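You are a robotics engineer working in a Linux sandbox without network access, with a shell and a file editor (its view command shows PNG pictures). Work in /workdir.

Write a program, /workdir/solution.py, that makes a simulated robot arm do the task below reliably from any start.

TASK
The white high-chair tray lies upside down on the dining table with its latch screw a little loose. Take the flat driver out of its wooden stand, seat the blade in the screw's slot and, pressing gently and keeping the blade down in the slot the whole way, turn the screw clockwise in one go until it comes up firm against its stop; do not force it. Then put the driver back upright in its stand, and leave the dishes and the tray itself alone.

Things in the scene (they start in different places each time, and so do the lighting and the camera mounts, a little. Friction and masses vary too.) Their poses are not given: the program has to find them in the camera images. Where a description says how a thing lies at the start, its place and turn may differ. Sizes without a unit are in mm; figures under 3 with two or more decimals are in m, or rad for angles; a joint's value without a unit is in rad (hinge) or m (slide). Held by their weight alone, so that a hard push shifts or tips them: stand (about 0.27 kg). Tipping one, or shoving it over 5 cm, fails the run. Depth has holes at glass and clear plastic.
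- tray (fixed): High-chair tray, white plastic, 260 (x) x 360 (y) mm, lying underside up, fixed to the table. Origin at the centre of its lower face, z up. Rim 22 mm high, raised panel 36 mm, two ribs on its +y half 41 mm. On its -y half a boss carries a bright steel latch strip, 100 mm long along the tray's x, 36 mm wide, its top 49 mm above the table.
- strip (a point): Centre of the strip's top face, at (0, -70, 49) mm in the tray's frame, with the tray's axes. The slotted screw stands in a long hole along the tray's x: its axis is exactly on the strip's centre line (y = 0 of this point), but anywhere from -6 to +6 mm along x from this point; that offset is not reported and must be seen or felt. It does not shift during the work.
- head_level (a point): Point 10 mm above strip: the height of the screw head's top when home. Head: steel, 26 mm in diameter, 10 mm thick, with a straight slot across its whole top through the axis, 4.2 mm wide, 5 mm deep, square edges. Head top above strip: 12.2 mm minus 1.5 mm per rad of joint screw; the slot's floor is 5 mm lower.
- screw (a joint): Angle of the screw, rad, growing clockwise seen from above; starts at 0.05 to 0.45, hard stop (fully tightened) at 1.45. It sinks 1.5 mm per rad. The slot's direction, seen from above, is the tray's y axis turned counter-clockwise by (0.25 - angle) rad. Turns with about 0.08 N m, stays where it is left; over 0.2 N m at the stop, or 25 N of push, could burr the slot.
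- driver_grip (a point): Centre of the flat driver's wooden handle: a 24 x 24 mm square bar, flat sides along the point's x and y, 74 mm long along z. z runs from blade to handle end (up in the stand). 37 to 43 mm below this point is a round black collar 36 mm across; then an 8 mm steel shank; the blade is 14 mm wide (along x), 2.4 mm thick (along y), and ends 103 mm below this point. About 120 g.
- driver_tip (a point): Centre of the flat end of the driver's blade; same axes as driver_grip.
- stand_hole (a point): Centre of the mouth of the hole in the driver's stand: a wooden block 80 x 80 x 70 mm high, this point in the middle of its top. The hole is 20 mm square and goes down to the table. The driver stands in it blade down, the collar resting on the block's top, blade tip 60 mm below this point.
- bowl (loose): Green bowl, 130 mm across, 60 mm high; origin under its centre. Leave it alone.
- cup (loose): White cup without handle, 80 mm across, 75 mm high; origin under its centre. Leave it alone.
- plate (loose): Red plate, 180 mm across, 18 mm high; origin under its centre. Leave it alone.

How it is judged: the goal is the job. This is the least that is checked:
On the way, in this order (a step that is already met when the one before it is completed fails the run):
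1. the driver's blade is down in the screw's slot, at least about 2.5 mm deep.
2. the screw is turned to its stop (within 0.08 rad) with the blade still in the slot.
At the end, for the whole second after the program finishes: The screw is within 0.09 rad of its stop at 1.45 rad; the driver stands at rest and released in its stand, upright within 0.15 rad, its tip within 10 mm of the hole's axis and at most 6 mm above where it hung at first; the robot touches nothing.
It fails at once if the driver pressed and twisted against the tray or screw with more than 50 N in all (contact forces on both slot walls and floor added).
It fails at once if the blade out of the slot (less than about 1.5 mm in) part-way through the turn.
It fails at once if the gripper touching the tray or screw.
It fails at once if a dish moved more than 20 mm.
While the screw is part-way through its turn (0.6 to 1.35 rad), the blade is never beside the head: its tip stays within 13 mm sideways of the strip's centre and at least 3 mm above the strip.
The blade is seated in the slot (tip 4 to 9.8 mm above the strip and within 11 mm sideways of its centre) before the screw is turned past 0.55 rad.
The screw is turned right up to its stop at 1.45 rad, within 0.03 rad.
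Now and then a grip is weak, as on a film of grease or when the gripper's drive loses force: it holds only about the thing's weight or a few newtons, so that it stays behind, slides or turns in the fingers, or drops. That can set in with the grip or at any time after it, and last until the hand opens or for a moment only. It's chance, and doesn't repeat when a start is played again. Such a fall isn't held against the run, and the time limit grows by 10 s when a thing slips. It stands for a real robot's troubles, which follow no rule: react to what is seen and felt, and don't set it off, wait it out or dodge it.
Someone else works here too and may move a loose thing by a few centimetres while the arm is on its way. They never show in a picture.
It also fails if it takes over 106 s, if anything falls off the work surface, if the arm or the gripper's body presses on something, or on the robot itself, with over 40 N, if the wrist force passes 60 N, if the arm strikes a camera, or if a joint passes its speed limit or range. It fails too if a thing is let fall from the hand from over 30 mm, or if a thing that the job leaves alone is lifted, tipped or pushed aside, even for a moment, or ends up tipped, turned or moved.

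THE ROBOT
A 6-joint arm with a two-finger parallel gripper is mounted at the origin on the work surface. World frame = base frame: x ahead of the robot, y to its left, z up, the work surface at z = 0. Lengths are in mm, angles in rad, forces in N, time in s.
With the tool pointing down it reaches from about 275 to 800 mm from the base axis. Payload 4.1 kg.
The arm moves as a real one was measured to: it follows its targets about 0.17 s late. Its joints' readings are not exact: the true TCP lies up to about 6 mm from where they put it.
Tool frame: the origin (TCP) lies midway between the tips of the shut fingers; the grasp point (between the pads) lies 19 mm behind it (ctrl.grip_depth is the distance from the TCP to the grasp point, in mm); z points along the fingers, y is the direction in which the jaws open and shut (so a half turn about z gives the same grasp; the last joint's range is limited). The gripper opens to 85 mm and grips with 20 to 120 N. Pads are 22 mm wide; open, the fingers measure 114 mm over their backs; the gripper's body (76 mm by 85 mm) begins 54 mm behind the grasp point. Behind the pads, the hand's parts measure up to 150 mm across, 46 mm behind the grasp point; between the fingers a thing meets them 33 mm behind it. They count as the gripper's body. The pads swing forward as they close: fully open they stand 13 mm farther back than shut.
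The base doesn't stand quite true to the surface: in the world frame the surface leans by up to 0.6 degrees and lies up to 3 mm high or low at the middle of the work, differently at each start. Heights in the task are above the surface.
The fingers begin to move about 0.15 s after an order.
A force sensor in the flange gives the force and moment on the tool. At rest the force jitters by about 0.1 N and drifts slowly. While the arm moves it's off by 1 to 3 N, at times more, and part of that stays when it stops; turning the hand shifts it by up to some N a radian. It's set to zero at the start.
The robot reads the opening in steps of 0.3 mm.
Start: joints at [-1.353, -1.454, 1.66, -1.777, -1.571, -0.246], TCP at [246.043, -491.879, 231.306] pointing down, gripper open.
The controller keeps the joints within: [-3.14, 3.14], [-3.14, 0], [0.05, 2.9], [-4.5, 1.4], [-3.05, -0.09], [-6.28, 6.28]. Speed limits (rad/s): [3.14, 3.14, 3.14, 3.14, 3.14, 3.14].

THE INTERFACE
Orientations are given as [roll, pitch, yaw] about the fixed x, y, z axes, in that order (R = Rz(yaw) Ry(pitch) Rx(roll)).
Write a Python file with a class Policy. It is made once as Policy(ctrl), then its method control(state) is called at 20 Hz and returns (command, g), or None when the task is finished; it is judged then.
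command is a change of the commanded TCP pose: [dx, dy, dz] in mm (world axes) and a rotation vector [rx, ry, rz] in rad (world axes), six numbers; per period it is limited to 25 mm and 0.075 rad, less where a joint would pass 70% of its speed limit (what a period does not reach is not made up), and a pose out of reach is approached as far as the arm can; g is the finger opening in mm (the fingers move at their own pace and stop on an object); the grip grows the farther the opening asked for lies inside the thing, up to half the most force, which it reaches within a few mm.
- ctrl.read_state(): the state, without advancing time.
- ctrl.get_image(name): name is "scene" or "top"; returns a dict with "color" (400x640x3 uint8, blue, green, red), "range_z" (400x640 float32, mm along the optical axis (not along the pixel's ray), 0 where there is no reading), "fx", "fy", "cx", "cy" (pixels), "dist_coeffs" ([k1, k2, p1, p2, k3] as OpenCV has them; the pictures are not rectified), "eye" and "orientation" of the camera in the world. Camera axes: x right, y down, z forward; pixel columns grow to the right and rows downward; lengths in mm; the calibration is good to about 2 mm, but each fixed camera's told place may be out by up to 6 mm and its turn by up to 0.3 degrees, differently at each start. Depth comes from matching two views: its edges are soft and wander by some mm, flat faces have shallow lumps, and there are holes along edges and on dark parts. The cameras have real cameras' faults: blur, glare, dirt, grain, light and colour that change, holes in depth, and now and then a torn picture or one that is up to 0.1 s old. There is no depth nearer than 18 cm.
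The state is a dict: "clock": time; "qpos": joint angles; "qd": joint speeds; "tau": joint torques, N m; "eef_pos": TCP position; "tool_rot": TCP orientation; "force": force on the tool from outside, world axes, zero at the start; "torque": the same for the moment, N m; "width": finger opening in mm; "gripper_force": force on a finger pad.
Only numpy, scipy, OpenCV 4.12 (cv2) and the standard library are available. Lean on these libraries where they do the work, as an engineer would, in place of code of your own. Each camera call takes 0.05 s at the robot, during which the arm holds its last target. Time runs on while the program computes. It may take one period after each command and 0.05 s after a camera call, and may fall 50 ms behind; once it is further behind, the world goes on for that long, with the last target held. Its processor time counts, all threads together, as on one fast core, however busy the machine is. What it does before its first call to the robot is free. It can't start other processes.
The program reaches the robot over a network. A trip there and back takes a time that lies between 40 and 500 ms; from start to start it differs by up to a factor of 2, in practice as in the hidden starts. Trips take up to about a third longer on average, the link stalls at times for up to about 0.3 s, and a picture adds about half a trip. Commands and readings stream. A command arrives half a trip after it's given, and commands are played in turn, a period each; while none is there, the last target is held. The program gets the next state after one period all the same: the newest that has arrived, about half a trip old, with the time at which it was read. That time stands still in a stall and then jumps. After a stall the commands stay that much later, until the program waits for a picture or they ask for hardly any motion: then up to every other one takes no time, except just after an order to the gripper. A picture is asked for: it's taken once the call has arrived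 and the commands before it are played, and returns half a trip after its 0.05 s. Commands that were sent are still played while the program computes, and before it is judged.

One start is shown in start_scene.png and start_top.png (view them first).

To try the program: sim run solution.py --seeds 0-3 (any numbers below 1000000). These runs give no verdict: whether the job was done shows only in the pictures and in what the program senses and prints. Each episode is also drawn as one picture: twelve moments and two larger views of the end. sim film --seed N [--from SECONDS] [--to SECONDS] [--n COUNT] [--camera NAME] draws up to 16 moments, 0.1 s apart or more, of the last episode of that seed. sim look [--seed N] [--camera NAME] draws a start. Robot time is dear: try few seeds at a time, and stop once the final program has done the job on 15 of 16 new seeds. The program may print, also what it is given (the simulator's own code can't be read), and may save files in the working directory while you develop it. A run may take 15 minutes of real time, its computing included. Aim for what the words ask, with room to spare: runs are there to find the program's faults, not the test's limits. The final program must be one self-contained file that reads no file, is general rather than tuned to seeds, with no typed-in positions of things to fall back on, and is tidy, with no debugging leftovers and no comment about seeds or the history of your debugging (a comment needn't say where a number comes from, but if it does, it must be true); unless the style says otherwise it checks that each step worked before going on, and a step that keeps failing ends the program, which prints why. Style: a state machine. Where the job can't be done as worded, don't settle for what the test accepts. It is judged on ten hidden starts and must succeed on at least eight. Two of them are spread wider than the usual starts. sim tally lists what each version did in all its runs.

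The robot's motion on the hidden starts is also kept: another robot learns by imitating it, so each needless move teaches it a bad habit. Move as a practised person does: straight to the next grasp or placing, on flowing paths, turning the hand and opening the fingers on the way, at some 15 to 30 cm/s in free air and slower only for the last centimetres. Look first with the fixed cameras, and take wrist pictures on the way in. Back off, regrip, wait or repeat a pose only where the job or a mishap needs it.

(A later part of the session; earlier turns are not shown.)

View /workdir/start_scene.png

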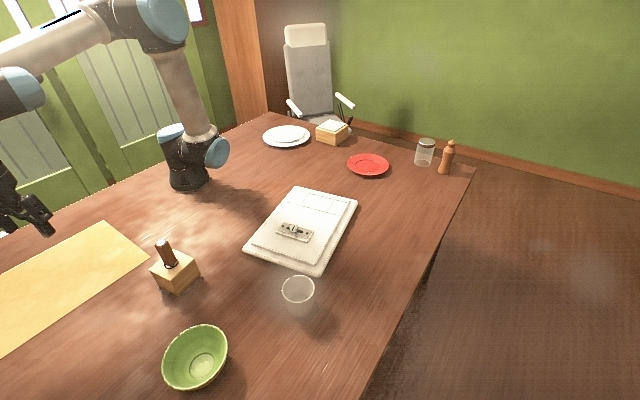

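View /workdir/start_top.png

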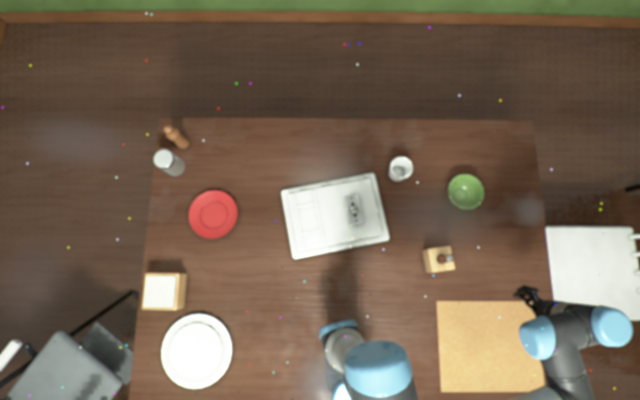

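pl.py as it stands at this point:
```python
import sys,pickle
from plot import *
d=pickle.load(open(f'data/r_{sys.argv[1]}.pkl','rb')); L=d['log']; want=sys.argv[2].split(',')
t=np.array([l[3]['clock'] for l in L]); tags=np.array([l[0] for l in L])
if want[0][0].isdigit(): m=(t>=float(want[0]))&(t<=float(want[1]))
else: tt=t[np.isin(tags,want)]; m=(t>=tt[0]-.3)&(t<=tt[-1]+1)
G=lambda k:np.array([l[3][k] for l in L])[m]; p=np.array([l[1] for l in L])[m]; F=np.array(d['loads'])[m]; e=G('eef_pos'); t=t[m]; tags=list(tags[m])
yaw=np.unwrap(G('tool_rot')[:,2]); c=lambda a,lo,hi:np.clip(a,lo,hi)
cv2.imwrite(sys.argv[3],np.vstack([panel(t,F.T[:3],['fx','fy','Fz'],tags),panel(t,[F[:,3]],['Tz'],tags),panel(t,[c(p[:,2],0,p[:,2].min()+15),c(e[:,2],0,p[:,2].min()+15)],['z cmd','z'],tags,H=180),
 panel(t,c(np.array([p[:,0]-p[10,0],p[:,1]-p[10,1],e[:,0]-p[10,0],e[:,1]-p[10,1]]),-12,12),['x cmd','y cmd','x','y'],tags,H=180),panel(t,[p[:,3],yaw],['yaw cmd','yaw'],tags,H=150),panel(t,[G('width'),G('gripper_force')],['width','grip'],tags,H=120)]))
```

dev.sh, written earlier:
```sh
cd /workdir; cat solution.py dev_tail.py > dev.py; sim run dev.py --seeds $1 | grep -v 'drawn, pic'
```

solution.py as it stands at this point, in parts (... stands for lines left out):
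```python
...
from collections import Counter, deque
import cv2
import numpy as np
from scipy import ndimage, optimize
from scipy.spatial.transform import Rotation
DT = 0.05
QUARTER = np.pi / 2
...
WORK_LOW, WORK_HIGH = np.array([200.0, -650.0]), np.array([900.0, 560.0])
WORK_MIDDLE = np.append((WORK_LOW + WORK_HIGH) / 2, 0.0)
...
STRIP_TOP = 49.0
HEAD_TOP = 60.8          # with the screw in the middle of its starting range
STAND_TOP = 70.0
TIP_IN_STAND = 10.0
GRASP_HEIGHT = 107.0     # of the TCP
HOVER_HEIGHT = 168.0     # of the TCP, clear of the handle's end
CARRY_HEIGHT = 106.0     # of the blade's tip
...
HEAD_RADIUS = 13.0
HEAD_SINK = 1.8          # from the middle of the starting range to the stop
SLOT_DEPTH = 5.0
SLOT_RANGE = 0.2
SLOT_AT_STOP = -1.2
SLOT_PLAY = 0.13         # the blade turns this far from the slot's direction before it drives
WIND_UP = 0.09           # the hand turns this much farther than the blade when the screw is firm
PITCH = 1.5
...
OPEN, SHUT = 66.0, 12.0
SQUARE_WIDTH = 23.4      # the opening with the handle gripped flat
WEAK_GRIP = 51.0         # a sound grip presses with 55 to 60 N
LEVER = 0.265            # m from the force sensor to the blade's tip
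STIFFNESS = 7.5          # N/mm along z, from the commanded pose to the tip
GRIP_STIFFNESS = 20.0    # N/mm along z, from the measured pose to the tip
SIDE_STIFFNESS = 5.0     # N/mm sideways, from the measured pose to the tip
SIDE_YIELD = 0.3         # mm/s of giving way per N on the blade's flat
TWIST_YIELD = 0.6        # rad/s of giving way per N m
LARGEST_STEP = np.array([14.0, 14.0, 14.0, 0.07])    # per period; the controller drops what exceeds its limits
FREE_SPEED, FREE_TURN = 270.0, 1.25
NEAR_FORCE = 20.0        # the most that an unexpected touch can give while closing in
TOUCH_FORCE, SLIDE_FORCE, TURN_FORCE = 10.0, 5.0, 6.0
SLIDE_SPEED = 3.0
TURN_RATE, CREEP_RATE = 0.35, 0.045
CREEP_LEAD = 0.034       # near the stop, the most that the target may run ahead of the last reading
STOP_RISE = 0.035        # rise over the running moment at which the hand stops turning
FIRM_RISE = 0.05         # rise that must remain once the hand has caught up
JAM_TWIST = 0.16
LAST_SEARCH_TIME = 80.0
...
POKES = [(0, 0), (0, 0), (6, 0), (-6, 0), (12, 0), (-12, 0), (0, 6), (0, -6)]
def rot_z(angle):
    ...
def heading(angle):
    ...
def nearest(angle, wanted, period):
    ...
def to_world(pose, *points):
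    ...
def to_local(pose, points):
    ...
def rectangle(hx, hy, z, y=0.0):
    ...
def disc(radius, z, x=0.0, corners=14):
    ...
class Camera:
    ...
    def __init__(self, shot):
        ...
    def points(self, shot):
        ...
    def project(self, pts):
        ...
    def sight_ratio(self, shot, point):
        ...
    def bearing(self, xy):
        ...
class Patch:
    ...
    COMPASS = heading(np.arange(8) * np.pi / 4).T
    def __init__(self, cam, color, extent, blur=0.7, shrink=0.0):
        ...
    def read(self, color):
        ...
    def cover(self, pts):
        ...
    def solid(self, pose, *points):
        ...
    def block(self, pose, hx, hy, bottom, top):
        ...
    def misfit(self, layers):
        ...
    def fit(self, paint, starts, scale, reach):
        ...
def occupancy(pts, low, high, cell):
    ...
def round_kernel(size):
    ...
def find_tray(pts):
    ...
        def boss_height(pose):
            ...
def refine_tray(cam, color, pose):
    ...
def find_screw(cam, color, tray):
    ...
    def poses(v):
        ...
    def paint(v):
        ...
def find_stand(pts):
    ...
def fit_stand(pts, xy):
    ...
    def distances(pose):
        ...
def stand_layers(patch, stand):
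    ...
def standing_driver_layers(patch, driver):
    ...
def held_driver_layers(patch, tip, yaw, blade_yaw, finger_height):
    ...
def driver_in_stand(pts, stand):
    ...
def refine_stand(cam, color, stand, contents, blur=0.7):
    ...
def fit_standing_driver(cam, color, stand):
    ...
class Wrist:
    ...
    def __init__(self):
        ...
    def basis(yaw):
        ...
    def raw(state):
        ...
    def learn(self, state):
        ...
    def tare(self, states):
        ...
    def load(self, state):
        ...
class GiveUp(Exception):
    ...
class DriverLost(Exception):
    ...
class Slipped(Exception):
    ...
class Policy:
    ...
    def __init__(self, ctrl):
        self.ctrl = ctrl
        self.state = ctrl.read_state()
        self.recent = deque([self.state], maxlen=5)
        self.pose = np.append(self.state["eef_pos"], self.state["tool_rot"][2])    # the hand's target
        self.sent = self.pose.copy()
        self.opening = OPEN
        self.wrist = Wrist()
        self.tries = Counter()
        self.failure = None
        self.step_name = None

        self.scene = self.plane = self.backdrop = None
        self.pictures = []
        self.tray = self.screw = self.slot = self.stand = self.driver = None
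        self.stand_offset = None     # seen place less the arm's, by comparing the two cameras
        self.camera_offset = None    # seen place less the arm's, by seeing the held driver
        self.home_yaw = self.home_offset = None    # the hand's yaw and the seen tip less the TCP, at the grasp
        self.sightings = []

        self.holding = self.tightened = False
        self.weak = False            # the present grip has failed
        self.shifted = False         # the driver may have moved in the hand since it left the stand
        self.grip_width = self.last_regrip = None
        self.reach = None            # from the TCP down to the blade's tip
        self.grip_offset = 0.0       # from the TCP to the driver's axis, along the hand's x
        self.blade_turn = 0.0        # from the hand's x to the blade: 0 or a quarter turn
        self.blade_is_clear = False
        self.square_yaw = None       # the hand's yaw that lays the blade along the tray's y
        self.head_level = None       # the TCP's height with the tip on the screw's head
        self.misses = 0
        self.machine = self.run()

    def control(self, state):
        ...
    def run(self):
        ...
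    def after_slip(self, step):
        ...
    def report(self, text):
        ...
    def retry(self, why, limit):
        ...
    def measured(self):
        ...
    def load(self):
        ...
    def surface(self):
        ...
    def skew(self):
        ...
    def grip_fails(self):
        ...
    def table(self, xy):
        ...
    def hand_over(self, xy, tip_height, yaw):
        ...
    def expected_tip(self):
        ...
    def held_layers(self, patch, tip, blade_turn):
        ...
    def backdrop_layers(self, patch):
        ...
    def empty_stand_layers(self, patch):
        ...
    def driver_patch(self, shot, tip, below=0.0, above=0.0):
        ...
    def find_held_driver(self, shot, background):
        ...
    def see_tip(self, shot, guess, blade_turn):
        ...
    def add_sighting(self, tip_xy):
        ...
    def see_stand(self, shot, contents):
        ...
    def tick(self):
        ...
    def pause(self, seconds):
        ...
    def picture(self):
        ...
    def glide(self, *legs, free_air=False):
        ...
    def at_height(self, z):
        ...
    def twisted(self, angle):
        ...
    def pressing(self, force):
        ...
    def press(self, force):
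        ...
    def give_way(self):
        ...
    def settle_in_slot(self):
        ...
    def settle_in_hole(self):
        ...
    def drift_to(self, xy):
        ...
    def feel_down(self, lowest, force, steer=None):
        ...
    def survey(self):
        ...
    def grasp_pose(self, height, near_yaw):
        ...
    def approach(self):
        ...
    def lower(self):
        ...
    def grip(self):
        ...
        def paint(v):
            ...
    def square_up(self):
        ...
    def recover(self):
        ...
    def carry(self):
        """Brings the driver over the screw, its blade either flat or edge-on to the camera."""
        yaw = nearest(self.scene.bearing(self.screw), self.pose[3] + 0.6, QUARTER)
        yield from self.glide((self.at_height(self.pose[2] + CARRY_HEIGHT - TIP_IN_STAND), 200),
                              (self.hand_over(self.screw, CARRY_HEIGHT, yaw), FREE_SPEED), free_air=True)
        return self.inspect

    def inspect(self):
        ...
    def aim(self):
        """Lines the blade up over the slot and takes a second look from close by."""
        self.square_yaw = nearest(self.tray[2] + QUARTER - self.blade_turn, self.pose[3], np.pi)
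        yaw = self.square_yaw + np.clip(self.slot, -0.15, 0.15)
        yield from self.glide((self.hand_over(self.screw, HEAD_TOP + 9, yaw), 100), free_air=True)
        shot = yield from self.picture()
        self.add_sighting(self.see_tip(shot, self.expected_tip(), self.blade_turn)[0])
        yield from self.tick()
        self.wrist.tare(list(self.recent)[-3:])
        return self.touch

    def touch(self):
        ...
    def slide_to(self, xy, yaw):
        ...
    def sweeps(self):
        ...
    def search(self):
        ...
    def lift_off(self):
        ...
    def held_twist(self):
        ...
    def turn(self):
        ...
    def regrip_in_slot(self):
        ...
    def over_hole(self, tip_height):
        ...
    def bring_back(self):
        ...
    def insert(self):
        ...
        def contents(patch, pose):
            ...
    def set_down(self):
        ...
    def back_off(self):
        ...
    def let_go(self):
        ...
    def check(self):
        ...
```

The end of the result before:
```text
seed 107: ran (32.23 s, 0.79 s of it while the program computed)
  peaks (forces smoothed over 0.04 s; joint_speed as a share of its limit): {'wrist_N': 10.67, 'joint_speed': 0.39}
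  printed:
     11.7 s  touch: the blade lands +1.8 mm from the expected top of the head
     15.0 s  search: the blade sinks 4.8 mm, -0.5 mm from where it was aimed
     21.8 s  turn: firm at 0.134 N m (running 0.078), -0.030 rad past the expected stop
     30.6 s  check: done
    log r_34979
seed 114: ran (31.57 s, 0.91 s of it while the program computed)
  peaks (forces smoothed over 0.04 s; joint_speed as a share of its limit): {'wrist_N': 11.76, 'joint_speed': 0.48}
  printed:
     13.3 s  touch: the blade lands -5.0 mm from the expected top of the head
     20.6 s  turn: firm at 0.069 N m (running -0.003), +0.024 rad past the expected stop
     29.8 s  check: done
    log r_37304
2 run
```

```bash
cd /workdir && python3 pl.py 37304 0,24 a.png; python3 pl.py 34979 turn b.png
```

View /workdir/a.png

View /workdir/b.png

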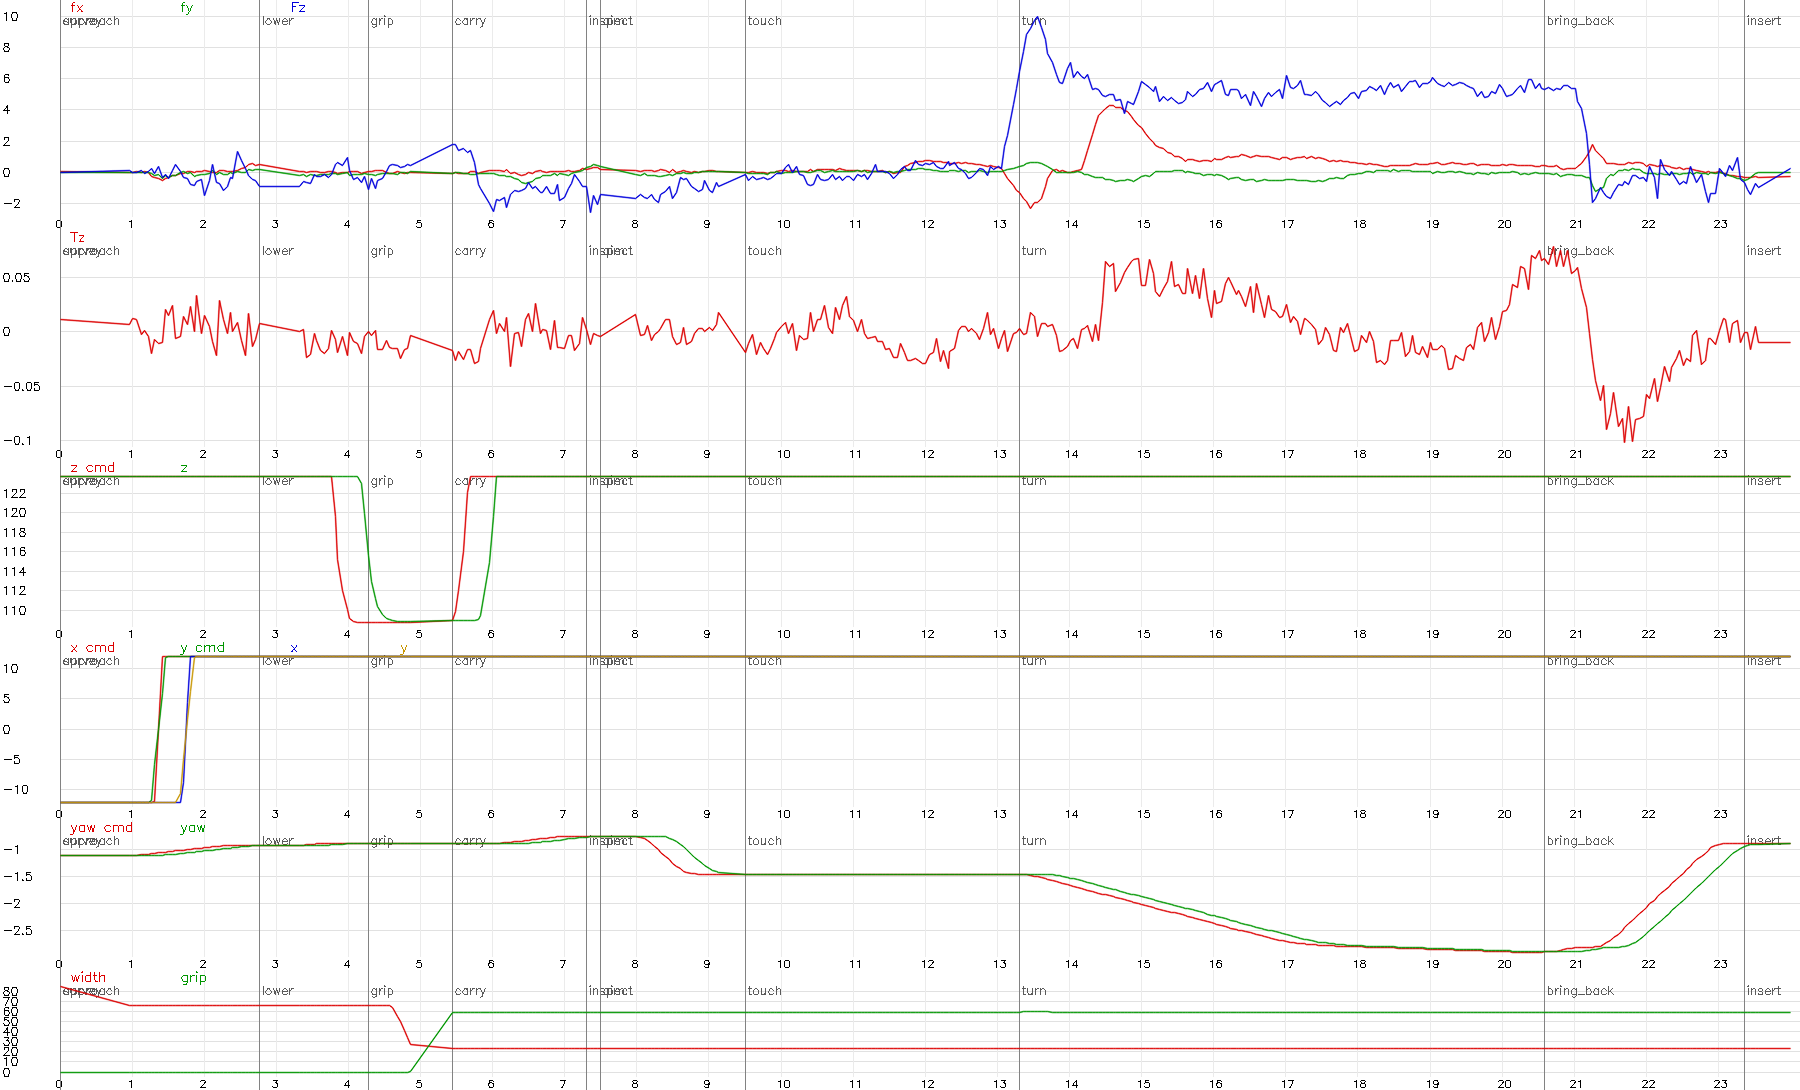

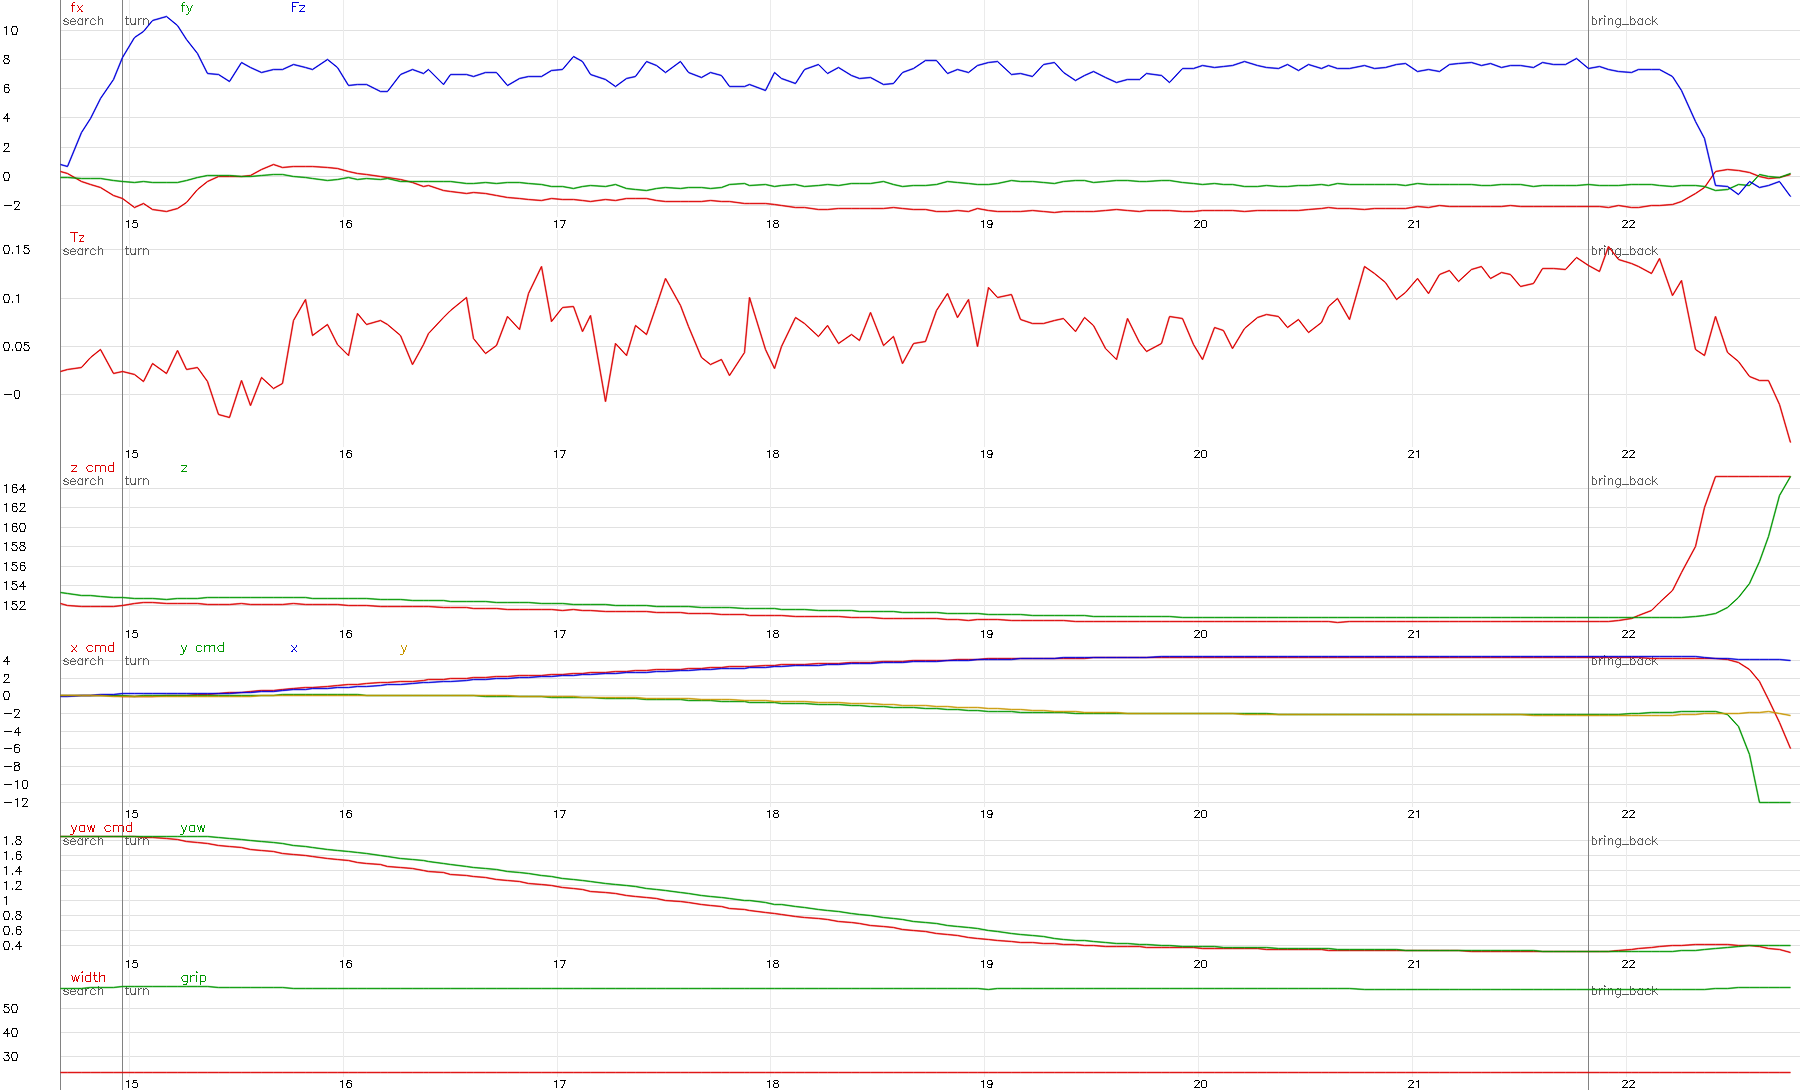

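```bash
cd /workdir && cat > t20.py <<'E'
import pickle,glob,numpy as np
B=lambda y:np.c_[np.cos(y),np.sin(y),np.ones_like(y)]
rows=[]
for f in sorted(glob.glob('data/r_*.pkl')):
    d=pickle.load(open(f,'rb')); L=d['log']; tags=[l[0] for l in L]
    if 'turn' not in tags or 'bring_back' not in tags: continue
    t0=tags.index('touch'); e=max(i for i,t in enumerate(tags) if t=='turn')
    if tags[e+1]!='bring_back': continue
    y=np.array([l[3]['tool_rot'][2] for l in L]); M=np.array([l[3]['torque'] for l in L]); z=np.array([l[3]['eef_pos'][2] for l in L]); Fz=np.array([l[3]['force'][2] for l in L])
    R=np.c_[-M[:,1]/.265,M[:,0]/.265,Fz,M[:,2]]
    tr=[i for i in range(t0) if tags[i] in('approach','carry','aim')]
    k=next(i for i in range(e,len(L)) if z[i]>z[e]+8); te=list(range(k,k+8))
    out=[]
    for lam in (.1,1,5,20,1e6):
        A=B(y[tr]); m=np.linalg.solve(A.T@A+np.diag([lam,lam,0]),A.T@R[tr,3]); out.append((R[te,3]-B(y[te])@m).mean())
    # slope-only model about the last yaw
    yu=np.unwrap(y); 
    for lam in (1,5):
        A=np.c_[yu[tr]-yu[tr].mean(),np.ones(len(tr))]; m=np.linalg.solve(A.T@A+np.diag([lam,0]),A.T@R[tr,3]); out.append((R[te,3]-np.c_[yu[te]-yu[tr].mean(),np.ones(8)]@m).mean())
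    out.append(R[te,3].mean()-R[t0-5:t0+20,3].mean())
    rows.append(out); print(f[7:12],np.round(out,3),'range %.2f..%.2f end %.2f'%(yu[tr].min(),yu[tr].max(),yu[e]))
rows=np.array(rows); print(np.sqrt((rows**2).mean(0)).round(3),np.abs(rows).max(0).round(3))
E
python3 t20.py
```

```text
33350 [-0.005 -0.004 -0.003 -0.002  0.001 -0.002 -0.002 -0.032] range -1.11..1.26 end 0.02
34455 [0.    0.001 0.003 0.004 0.006 0.005 0.005 0.017] range -1.11..1.13 end -0.10
34541 [ 0.007  0.007  0.007  0.006  0.005  0.007  0.007 -0.013] range -1.11..1.33 end -0.00
34763 [ 0.01   0.009  0.004 -0.003 -0.015  0.    -0.001 -0.096] range -1.11..1.41 end -0.11
34979 [-0.01  -0.014 -0.024 -0.033 -0.023 -0.052 -0.051 -0.217] range -1.11..1.84 end 0.32
35080 [-0.001 -0.002 -0.004 -0.008 -0.017 -0.004 -0.005 -0.054] range -1.11..1.37 end -0.10
35167 [ 0.001 -0.002 -0.005 -0.007 -0.009 -0.008 -0.008 -0.023] range -1.11..1.22 end -0.12
35186 [-0.002 -0.003 -0.005 -0.01  -0.022 -0.007 -0.008  0.039] range -1.11..1.47 end 0.25
35270 [0.008 0.01  0.014 0.023 0.042 0.023 0.024 0.034] range -1.11..1.66 end 0.40
35275 [-0.024 -0.026 -0.029 -0.033 -0.042 -0.03  -0.03  -0.138] range -1.11..1.22 end -0.09
35392 [0.01  0.01  0.009 0.007 0.006 0.006 0.006 0.013] range -1.11..1.50 end -0.04
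35456 [-0.002 -0.002 -0.003 -0.004 -0.004 -0.005 -0.005 -0.026] range -1.11..1.61 end 0.19
35524 [ 0.001  0.009  0.027  0.049  0.087  0.029  0.033 -0.023] range -1.11..1.55 end 1.35
35675 [-0.025 -0.024 -0.022 -0.019 -0.013 -0.019 -0.018 -0.05 ] range -1.11..1.54 end 0.14
35952 [ 0.003  0.003  0.002  0.    -0.    -0.    -0.    -0.012] range -1.11..1.57 end 0.06
36015 [ 0.003  0.003  0.002  0.001 -0.001  0.002  0.001 -0.077] range -1.11..1.11 end -0.15
36078 [-0.001  0.008  0.025  0.036  0.039  0.045  0.044  0.097] range -1.11..1.22 end -0.09
36116 [-0.01  -0.009 -0.007 -0.005 -0.002 -0.003 -0.003  0.067] range -1.11..1.71 end 0.33
36731 [ 0.    -0.    -0.001 -0.002 -0.003 -0.001 -0.001 -0.037] range -1.11..1.19 end -0.14
36741 [-0.005 -0.005 -0.004 -0.006 -0.025  0.003  0.001  0.147] range -1.11..1.69 end 0.17
36788 [-0.002 -0.     0.001  0.002  0.005  0.     0.001  0.025] range -1.11..0.33 end -1.19
36898 [-0.012 -0.011 -0.009 -0.009 -0.008 -0.008 -0.008 -0.004] range -1.11..1.09 end -0.04
37304 [-0.079 -0.066 -0.057 -0.053 -0.051 -0.075 -0.062 -0.056] range -1.42..-0.75 end -2.89
37772 [0.007 0.007 0.008 0.008 0.003 0.012 0.012 0.125] range -1.11..1.58 end 0.04
37868 [-0.012 -0.014 -0.022 -0.034 -0.044 -0.053 -0.052 -0.147] range -1.11..1.89 end 0.43
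38101 [-0.008 -0.008 -0.01  -0.012 -0.015 -0.015 -0.015 -0.025] range -1.11..1.80 end 0.27
38396 [-0.013 -0.013 -0.015 -0.02  -0.034 -0.015 -0.016 -0.109] range -1.11..1.32 end 0.01
38523 [-0.001 -0.     0.002  0.004  0.006  0.005  0.005  0.037] range -1.11..1.33 end -0.11
38774 [-0.007 -0.005 -0.001  0.005  0.009  0.011  0.011  0.028] range -1.11..1.51 end -0.06
38835 [-0.004 -0.002  0.002  0.007  0.015  0.003  0.004  0.164] range -1.11..1.35 end 0.02
[0.017 0.015 0.016 0.02  0.027 0.024 0.023 0.084] [0.079 0.066 0.057 0.053 0.087 0.075 0.062 0.217]
```

```bash
cd /workdir && python3 - <<'E'
s=open('solution.py').read()
def rep(a,b):
    global s
    assert s.count(a)==1,a
    s=s.replace(a,b)
rep('''        self.wrist = Wrist()
''','''        self.wrist = Wrist()
        # The turn begins within a quarter turn of this yaw, so the wrist's offset is learnt on the way there.
        self.work_yaw = self.pose[3] - SLOT_AT_STOP + QUARTER
''')
rep("nearest(self.scene.bearing(self.screw), self.pose[3] + 0.6, QUARTER)","nearest(self.scene.bearing(self.screw), self.work_yaw - QUARTER / 2, QUARTER)")
rep("self.blade_turn, self.pose[3], np.pi)","self.blade_turn, self.work_yaw, np.pi)")
open('solution.py','w').write(s)
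E
bash dev.sh 113-114; python3 t20.py | grep 37304
```

```text
seed 113: ran (31.83 s, 0.78 s of it while the program computed)
  peaks (forces smoothed over 0.04 s; joint_speed as a share of its limit): {'wrist_N': 16.93, 'joint_speed': 0.39}
  printed:
     14.0 s  touch: the blade lands -4.9 mm from the expected top of the head
     21.0 s  turn: firm at 0.159 N m (running 0.068), +0.028 rad past the expected stop
     30.0 s  check: done
    log r_35633
seed 114: ran (31.18 s, 0.93 s of it while the program computed)
  peaks (forces smoothed over 0.04 s; joint_speed as a share of its limit): {'wrist_N': 11.4, 'joint_speed': 0.4}
  printed:
     13.9 s  touch: the blade lands -5.0 mm from the expected top of the head
     20.8 s  turn: firm at 0.145 N m (running 0.075), +0.005 rad past the expected stop
     29.4 s  check: done
    log r_37304
2 run
37304 [-0.007 -0.006 -0.007 -0.012 -0.042 -0.006 -0.008  0.074] range -1.11..1.65 end 0.27
```

```bash
cd /workdir && awk 'length>120' solution.py; sim run solution.py --seeds 200-207 | grep -v drawn
```

```text
seed 200: ran (30.48 s, 0.53 s of it while the program computed)
  peaks (forces smoothed over 0.04 s; joint_speed as a share of its limit): {'wrist_N': 10.79, 'joint_speed': 0.39}
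  printed:
     13.2 s  touch: the blade lands -4.1 mm from the expected top of the head
     20.3 s  turn: firm at 0.174 N m (running 0.088), +0.020 rad past the expected stop
     28.8 s  check: done
seed 201: ran (33.5 s, 0.56 s of it while the program computed)
  peaks (forces smoothed over 0.04 s; joint_speed as a share of its limit): {'wrist_N': 16.33, 'joint_speed': 0.38}
  printed:
     12.3 s  touch: the blade lands +0.4 mm from the expected top of the head
     14.8 s  search: the blade sinks 4.4 mm, -0.7 mm from where it was aimed
     22.4 s  turn: firm at 0.145 N m (running 0.074), +0.011 rad past the expected stop
     31.8 s  check: done
seed 202: ran (34.72 s, 0.63 s of it while the program computed)
  peaks (forces smoothed over 0.04 s; joint_speed as a share of its limit): {'wrist_N': 14.52, 'joint_speed': 0.39}
  printed:
     12.9 s  touch: the blade lands +1.2 mm from the expected top of the head
     15.5 s  search: the blade sinks 4.7 mm, +0.1 mm from where it was aimed
     23.6 s  turn: firm at 0.151 N m (running 0.072), +0.045 rad past the expected stop
     32.9 s  check: done
seed 203: ran (52.82 s, 0.83 s of it while the program computed)
  peaks (forces smoothed over 0.04 s; joint_speed as a share of its limit): {'wrist_N': 9.33, 'joint_speed': 0.36}
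  printed:
      7.2 s  carry: the grip has gone weak
     24.0 s  let_go: taking the driver anew
     35.5 s  touch: the blade lands -5.9 mm from the expected top of the head
     42.5 s  turn: firm at 0.144 N m (running 0.068), +0.020 rad past the expected stop
     51.1 s  check: done
seed 204: ran (44.67 s, 0.59 s of it while the program computed)
  peaks (forces smoothed over 0.04 s; joint_speed as a share of its limit): {'wrist_N': 11.51, 'joint_speed': 0.38}
  printed:
     13.6 s  touch: the blade lands -0.3 mm from the expected top of the head
     25.9 s  search: the blade sinks 4.8 mm, +0.2 mm from where it was aimed
     33.1 s  turn: firm at 0.167 N m (running 0.078), +0.021 rad past the expected stop
     42.8 s  check: done
seed 205: ran (35.7 s, 0.59 s of it while the program computed)
  peaks (forces smoothed over 0.04 s; joint_speed as a share of its limit): {'wrist_N': 16.03, 'joint_speed': 0.39}
  printed:
     13.3 s  touch: the blade lands +1.4 mm from the expected top of the head
     16.9 s  search: the blade sinks 4.8 mm, -0.6 mm from where it was aimed
     24.6 s  turn: firm at 0.152 N m (running 0.064), +0.017 rad past the expected stop
     33.9 s  check: done
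seed 206: ran (33.63 s, 0.55 s of it while the program computed)
  peaks (forces smoothed over 0.04 s; joint_speed as a share of its limit): {'wrist_N': 12.33, 'joint_speed': 0.39}
  printed:
     14.9 s  touch: the blade lands -4.8 mm from the expected top of the head
     22.4 s  turn: firm at 0.166 N m (running 0.045), +0.011 rad past the expected stop
     31.8 s  check: done
seed 207: ran (33.93 s, 0.57 s of it while the program computed)
  peaks (forces smoothed over 0.04 s; joint_speed as a share of its limit): {'wrist_N': 15.61, 'joint_speed': 0.39}
  printed:
     12.2 s  touch: the blade lands +2.4 mm from the expected top of the head
     15.9 s  search: the blade sinks 4.9 mm, +0.0 mm from where it was aimed
     23.1 s  turn: firm at 0.142 N m (running 0.071), +0.011 rad past the expected stop
     32.2 s  check: done
8 run
```

```bash
cd /workdir && sim run solution.py --seeds 208-215 | grep -v drawn; ls -t pics | head -20
```

```text
seed 208: ran (33.85 s, 0.59 s of it while the program computed)
  peaks (forces smoothed over 0.04 s; joint_speed as a share of its limit): {'wrist_N': 12.85, 'joint_speed': 0.39}
  printed:
     15.4 s  touch: the blade lands -4.2 mm from the expected top of the head
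     22.7 s  turn: firm at 0.138 N m (running 0.069), +0.030 rad past the expected stop
     32.0 s  check: done
seed 209: ran (32.36 s, 0.66 s of it while the program computed)
  peaks (forces smoothed over 0.04 s; joint_speed as a share of its limit): {'wrist_N': 11.14, 'joint_speed': 0.3}
  printed:
     14.4 s  touch: the blade lands -5.5 mm from the expected top of the head
     21.3 s  turn: firm at 0.175 N m (running 0.077), +0.018 rad past the expected stop
     30.6 s  check: done
seed 210: ran (33.95 s, 0.56 s of it while the program computed)
  peaks (forces smoothed over 0.04 s; joint_speed as a share of its limit): {'wrist_N': 11.86, 'joint_speed': 0.39}
  printed:
     14.8 s  touch: the blade lands -5.0 mm from the expected top of the head
     22.6 s  turn: firm at 0.129 N m (running 0.056), +0.013 rad past the expected stop
     32.1 s  check: done
seed 211: ran (32.65 s, 0.54 s of it while the program computed)
  peaks (forces smoothed over 0.04 s; joint_speed as a share of its limit): {'wrist_N': 12.26, 'joint_speed': 0.39}
  printed:
     12.7 s  touch: the blade lands +0.9 mm from the expected top of the head
     15.8 s  search: the blade sinks 4.8 mm, -0.5 mm from where it was aimed
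     22.4 s  turn: firm at 0.135 N m (running 0.079), +0.005 rad past the expected stop
     31.0 s  check: done
seed 212: ran (43.81 s, 0.56 s of it while the program computed)
  peaks (forces smoothed over 0.04 s; joint_speed as a share of its limit): {'wrist_N': 10.85, 'joint_speed': 0.39}
  printed:
     11.6 s  touch: the blade lands +0.2 mm from the expected top of the head
     27.0 s  search: the blade sinks 4.8 mm, +2.2 mm from where it was aimed
     33.9 s  turn: firm at 0.140 N m (running 0.071), +0.005 rad past the expected stop
     42.2 s  check: done
seed 213: ran (30.92 s, 0.62 s of it while the program computed)
  peaks (forces smoothed over 0.04 s; joint_speed as a share of its limit): {'wrist_N': 11.31, 'joint_speed': 0.39}
  printed:
     13.8 s  touch: the blade lands -4.9 mm from the expected top of the head
     20.8 s  turn: firm at 0.141 N m (running 0.074), +0.014 rad past the expected stop
     29.3 s  check: done
seed 214: ran (37.48 s, 0.64 s of it while the program computed)
  peaks (forces smoothed over 0.04 s; joint_speed as a share of its limit): {'wrist_N': 10.08, 'joint_speed': 0.4}
  printed:
      6.4 s  grip: no firm grip on the handle
      7.5 s  let_go: taking the driver anew
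     19.7 s  touch: the blade lands -4.9 mm from the expected top of the head
     27.0 s  turn: firm at 0.156 N m (running 0.075), +0.032 rad past the expected stop
     35.6 s  check: done
seed 215: ran (42.38 s, 0.69 s of it while the program computed)
  peaks (forces smoothed over 0.04 s; joint_speed as a share of its limit): {'wrist_N': 13.88, 'joint_speed': 0.39}
  printed:
      6.2 s  grip: no firm grip on the handle
      7.3 s  let_go: taking the driver anew
     18.1 s  touch: the blade lands +0.2 mm from the expected top of the head
     24.5 s  search: the blade sinks 4.9 mm, +4.9 mm from where it was aimed
     31.5 s  turn: firm at 0.143 N m (running 0.079), -0.001 rad past the expected stop
     34.0 s  insert: the stand has moved 5 mm
     40.5 s  check: done
8 run
film_108_215.png
film_108_214.png
film_108_213.png
film_108_212.png
film_108_211.png
film_108_210.png
film_108_209.png
film_108_208.png
film_100_207.png
film_100_206.png
film_100_205.png
film_100_204.png
film_100_203.png
film_100_202.png
film_100_201.png
film_100_200.png
film_92_114.png
film_92_113.png
film_90_114.png
film_90_107.png
```

```bash
cd /workdir && python3 - <<'E'
import pickle,glob,numpy as np
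for f in sorted(glob.glob('data/r_*.pkl')):
    L=pickle.load(open(f,'rb'))['log']; i=[l[0] for l in L].index('grip'); j=next(k for k in range(i,len(L)) if L[k][0]!='grip')
    print(f[7:12],j-i,[round(l[3]['gripper_force']) for l in L[i+10:j+3]])
E
sim tally | tail -5
```

View /workdir/pics/film_100_203.png

View /workdir/pics/film_108_215.png

```text
version 13, fault.py: 3 runs, on seeds 0-2; peak wrist force 12 N, highest fall 119 mm, largest shift of a thing to be left alone 0 mm
version 14, solution.py: 16 runs, on seeds 100-115; peak wrist force 16 N, highest fall 0 mm, largest shift of a thing to be left alone 0 mm
version 15, dev.py: 2 runs, on seeds 107,114; peak wrist force 12 N, highest fall 0 mm, largest shift of a thing to be left alone 0 mm
version 16, dev.py: 2 runs, on seeds 113-114; peak wrist force 17 N, highest fall 0 mm, largest shift of a thing to be left alone 0 mm
version 17, solution.py as it stands: 16 runs, on seeds 200-215; peak wrist force 16 N, highest fall 0 mm, largest shift of a thing to be left alone 0 mm
Traceback (most recent call last):
  File "<stdin>", line 3, in <module>
ValueError: 'grip' is not in list
```

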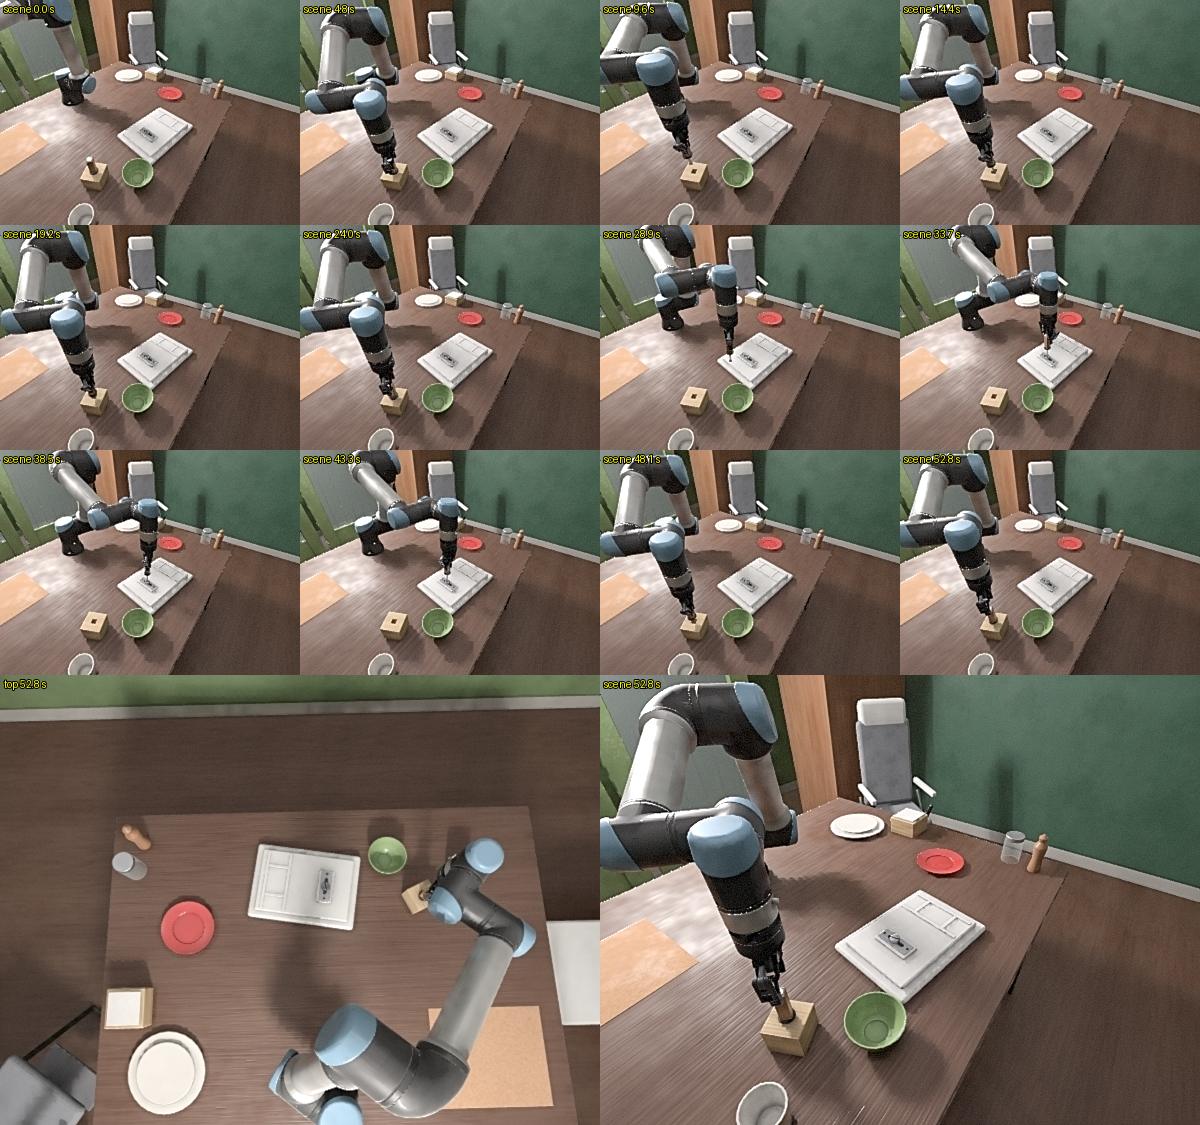

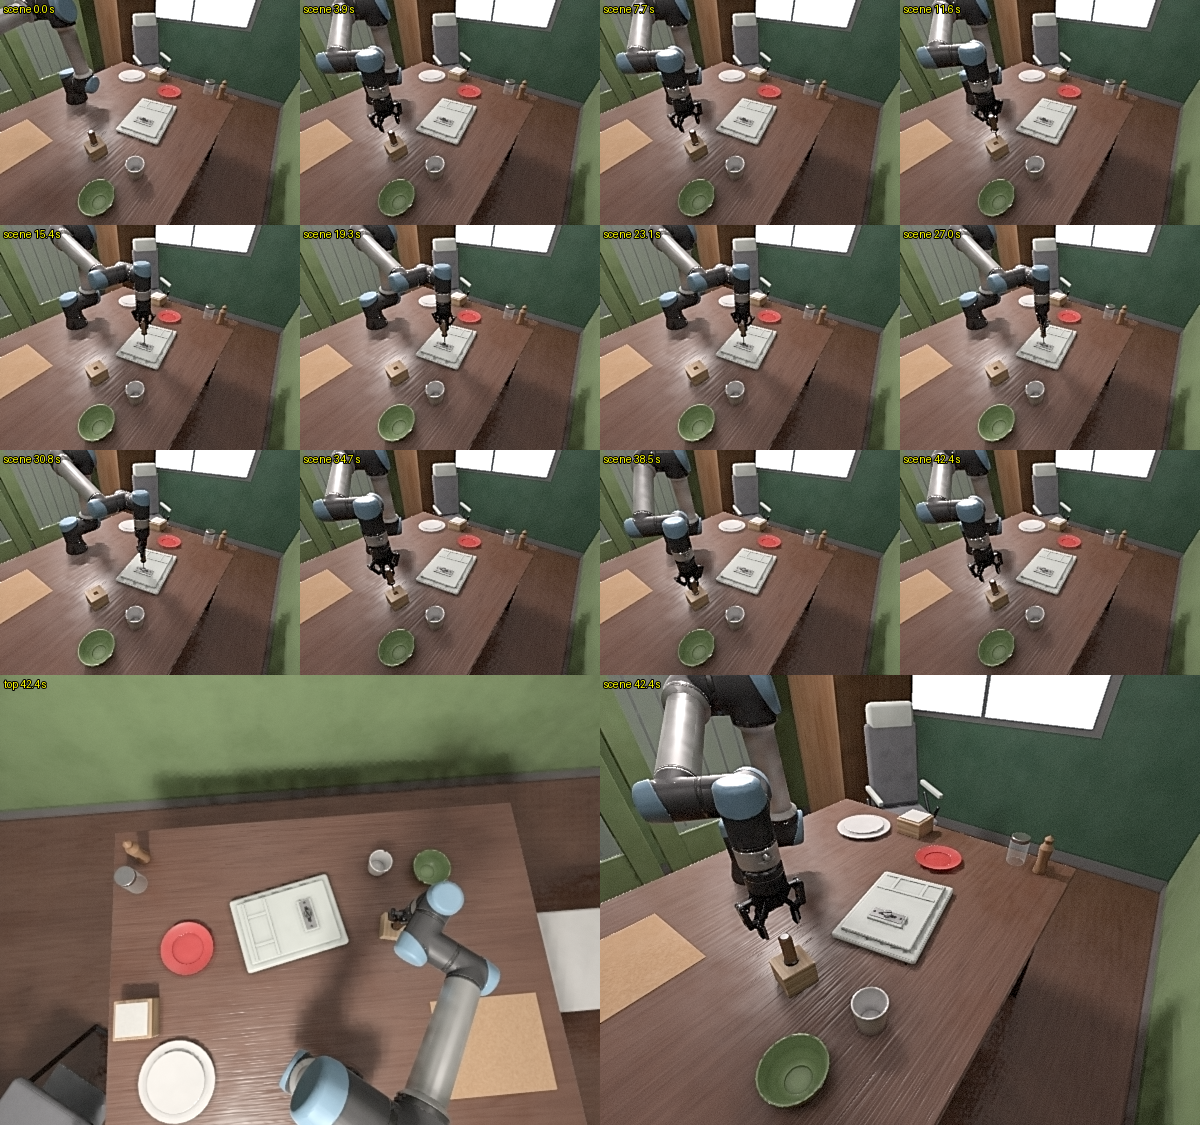

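```bash
cd /workdir && python3 - <<'E'
import pickle,glob,numpy as np,cv2
for f in sorted(glob.glob('data/r_*.pkl')):
    L=pickle.load(open(f,'rb'))['log']; T=[l[0] for l in L]
    if 'grip' not in T: continue
    i=T.index('grip'); j=next(k for k in range(i,len(L)) if T[k]!='grip')
    print(f[7:12],j-i,[round(l[3]['gripper_force']) for l in L[i+11:j+2]])
ims=[cv2.resize(cv2.imread(glob.glob(f'pics/film_10?_{s}.png')[0])[800:1120,640:1060],None,fx=1,fy=1) for s in range(200,216)]
cv2.imwrite('a.png',np.vstack([np.hstack(ims[r*4:r*4+4]) for r in range(4)]))
E
grep -n -i 'seed\|debug\|open(' solution.py
```

View /workdir/a.png

```text
34455 13 [0, 0, 59, 59]
34541 13 [0, 0, 52, 52]
34763 13 [0, 0, 59, 59]
34979 13 [0, 0, 58, 58]
35080 13 [0, 0, 59, 59]
35167 13 [0, 0, 59, 59]
35186 13 [0, 0, 59, 59]
35261 13 [0, 0, 59, 59]
35270 13 [1, 0, 59, 59]
35275 13 [0, 0, 59, 59]
35392 13 [0, 0, 59, 59]
35456 13 [0, 0, 59, 59]
35524 13 [0, 4, 59, 59]
35633 13 [0, 0, 59, 59]
35675 13 [0, 0, 59, 59]
35952 13 [0, 0, 59, 59]
36015 13 [0, 0, 59, 59]
36078 13 [0, 0, 59, 59]
36731 13 [0, 0, 59, 59]
36741 13 [0, 0, 59, 59]
36788 13 [0, 0, 59, 59]
36898 13 [0, 0, 54, 54]
37304 13 [0, 0, 59, 59]
37772 13 [0, 0, 58, 58]
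38101 13 [0, 0, 59, 59]
38396 13 [0, 0, 59, 59]
38523 13 [0, 0, 59, 59]
38835 13 [0, 0, 58, 58]
```

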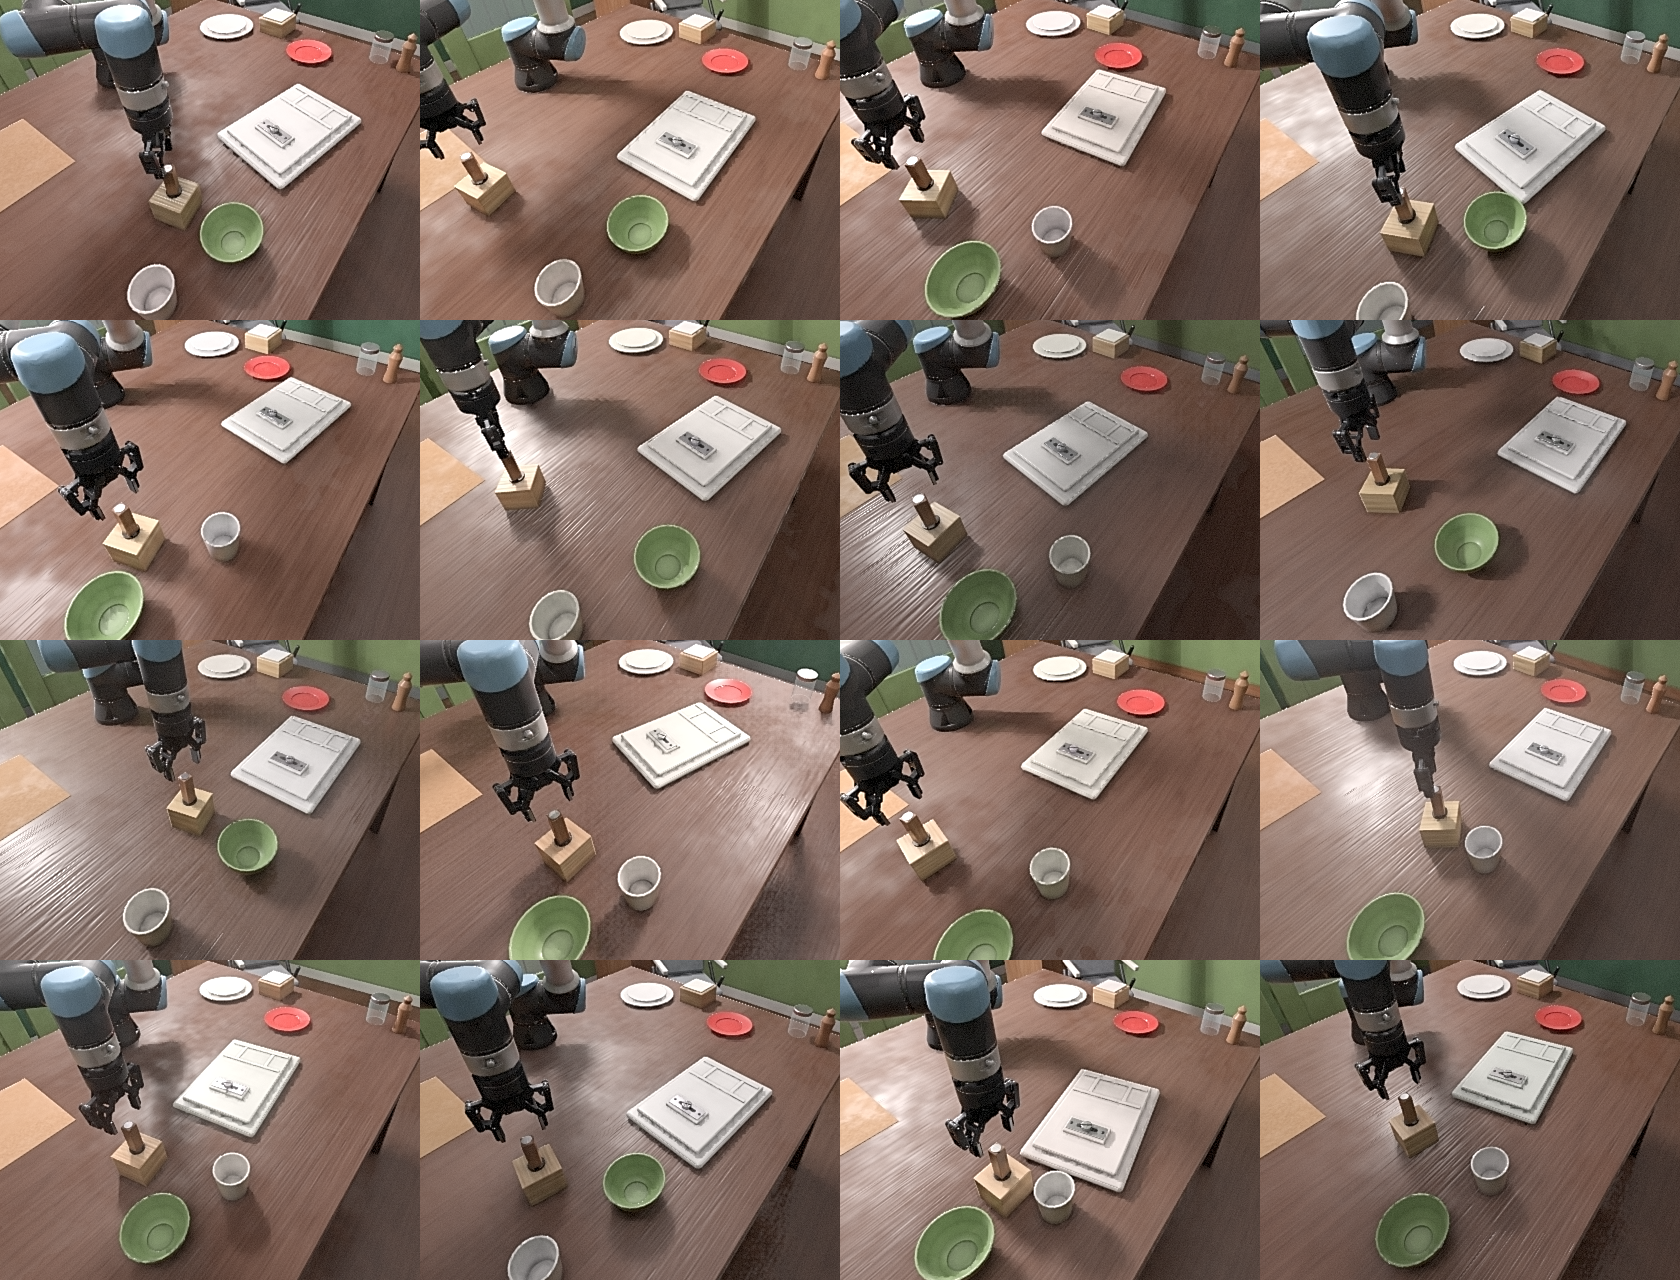

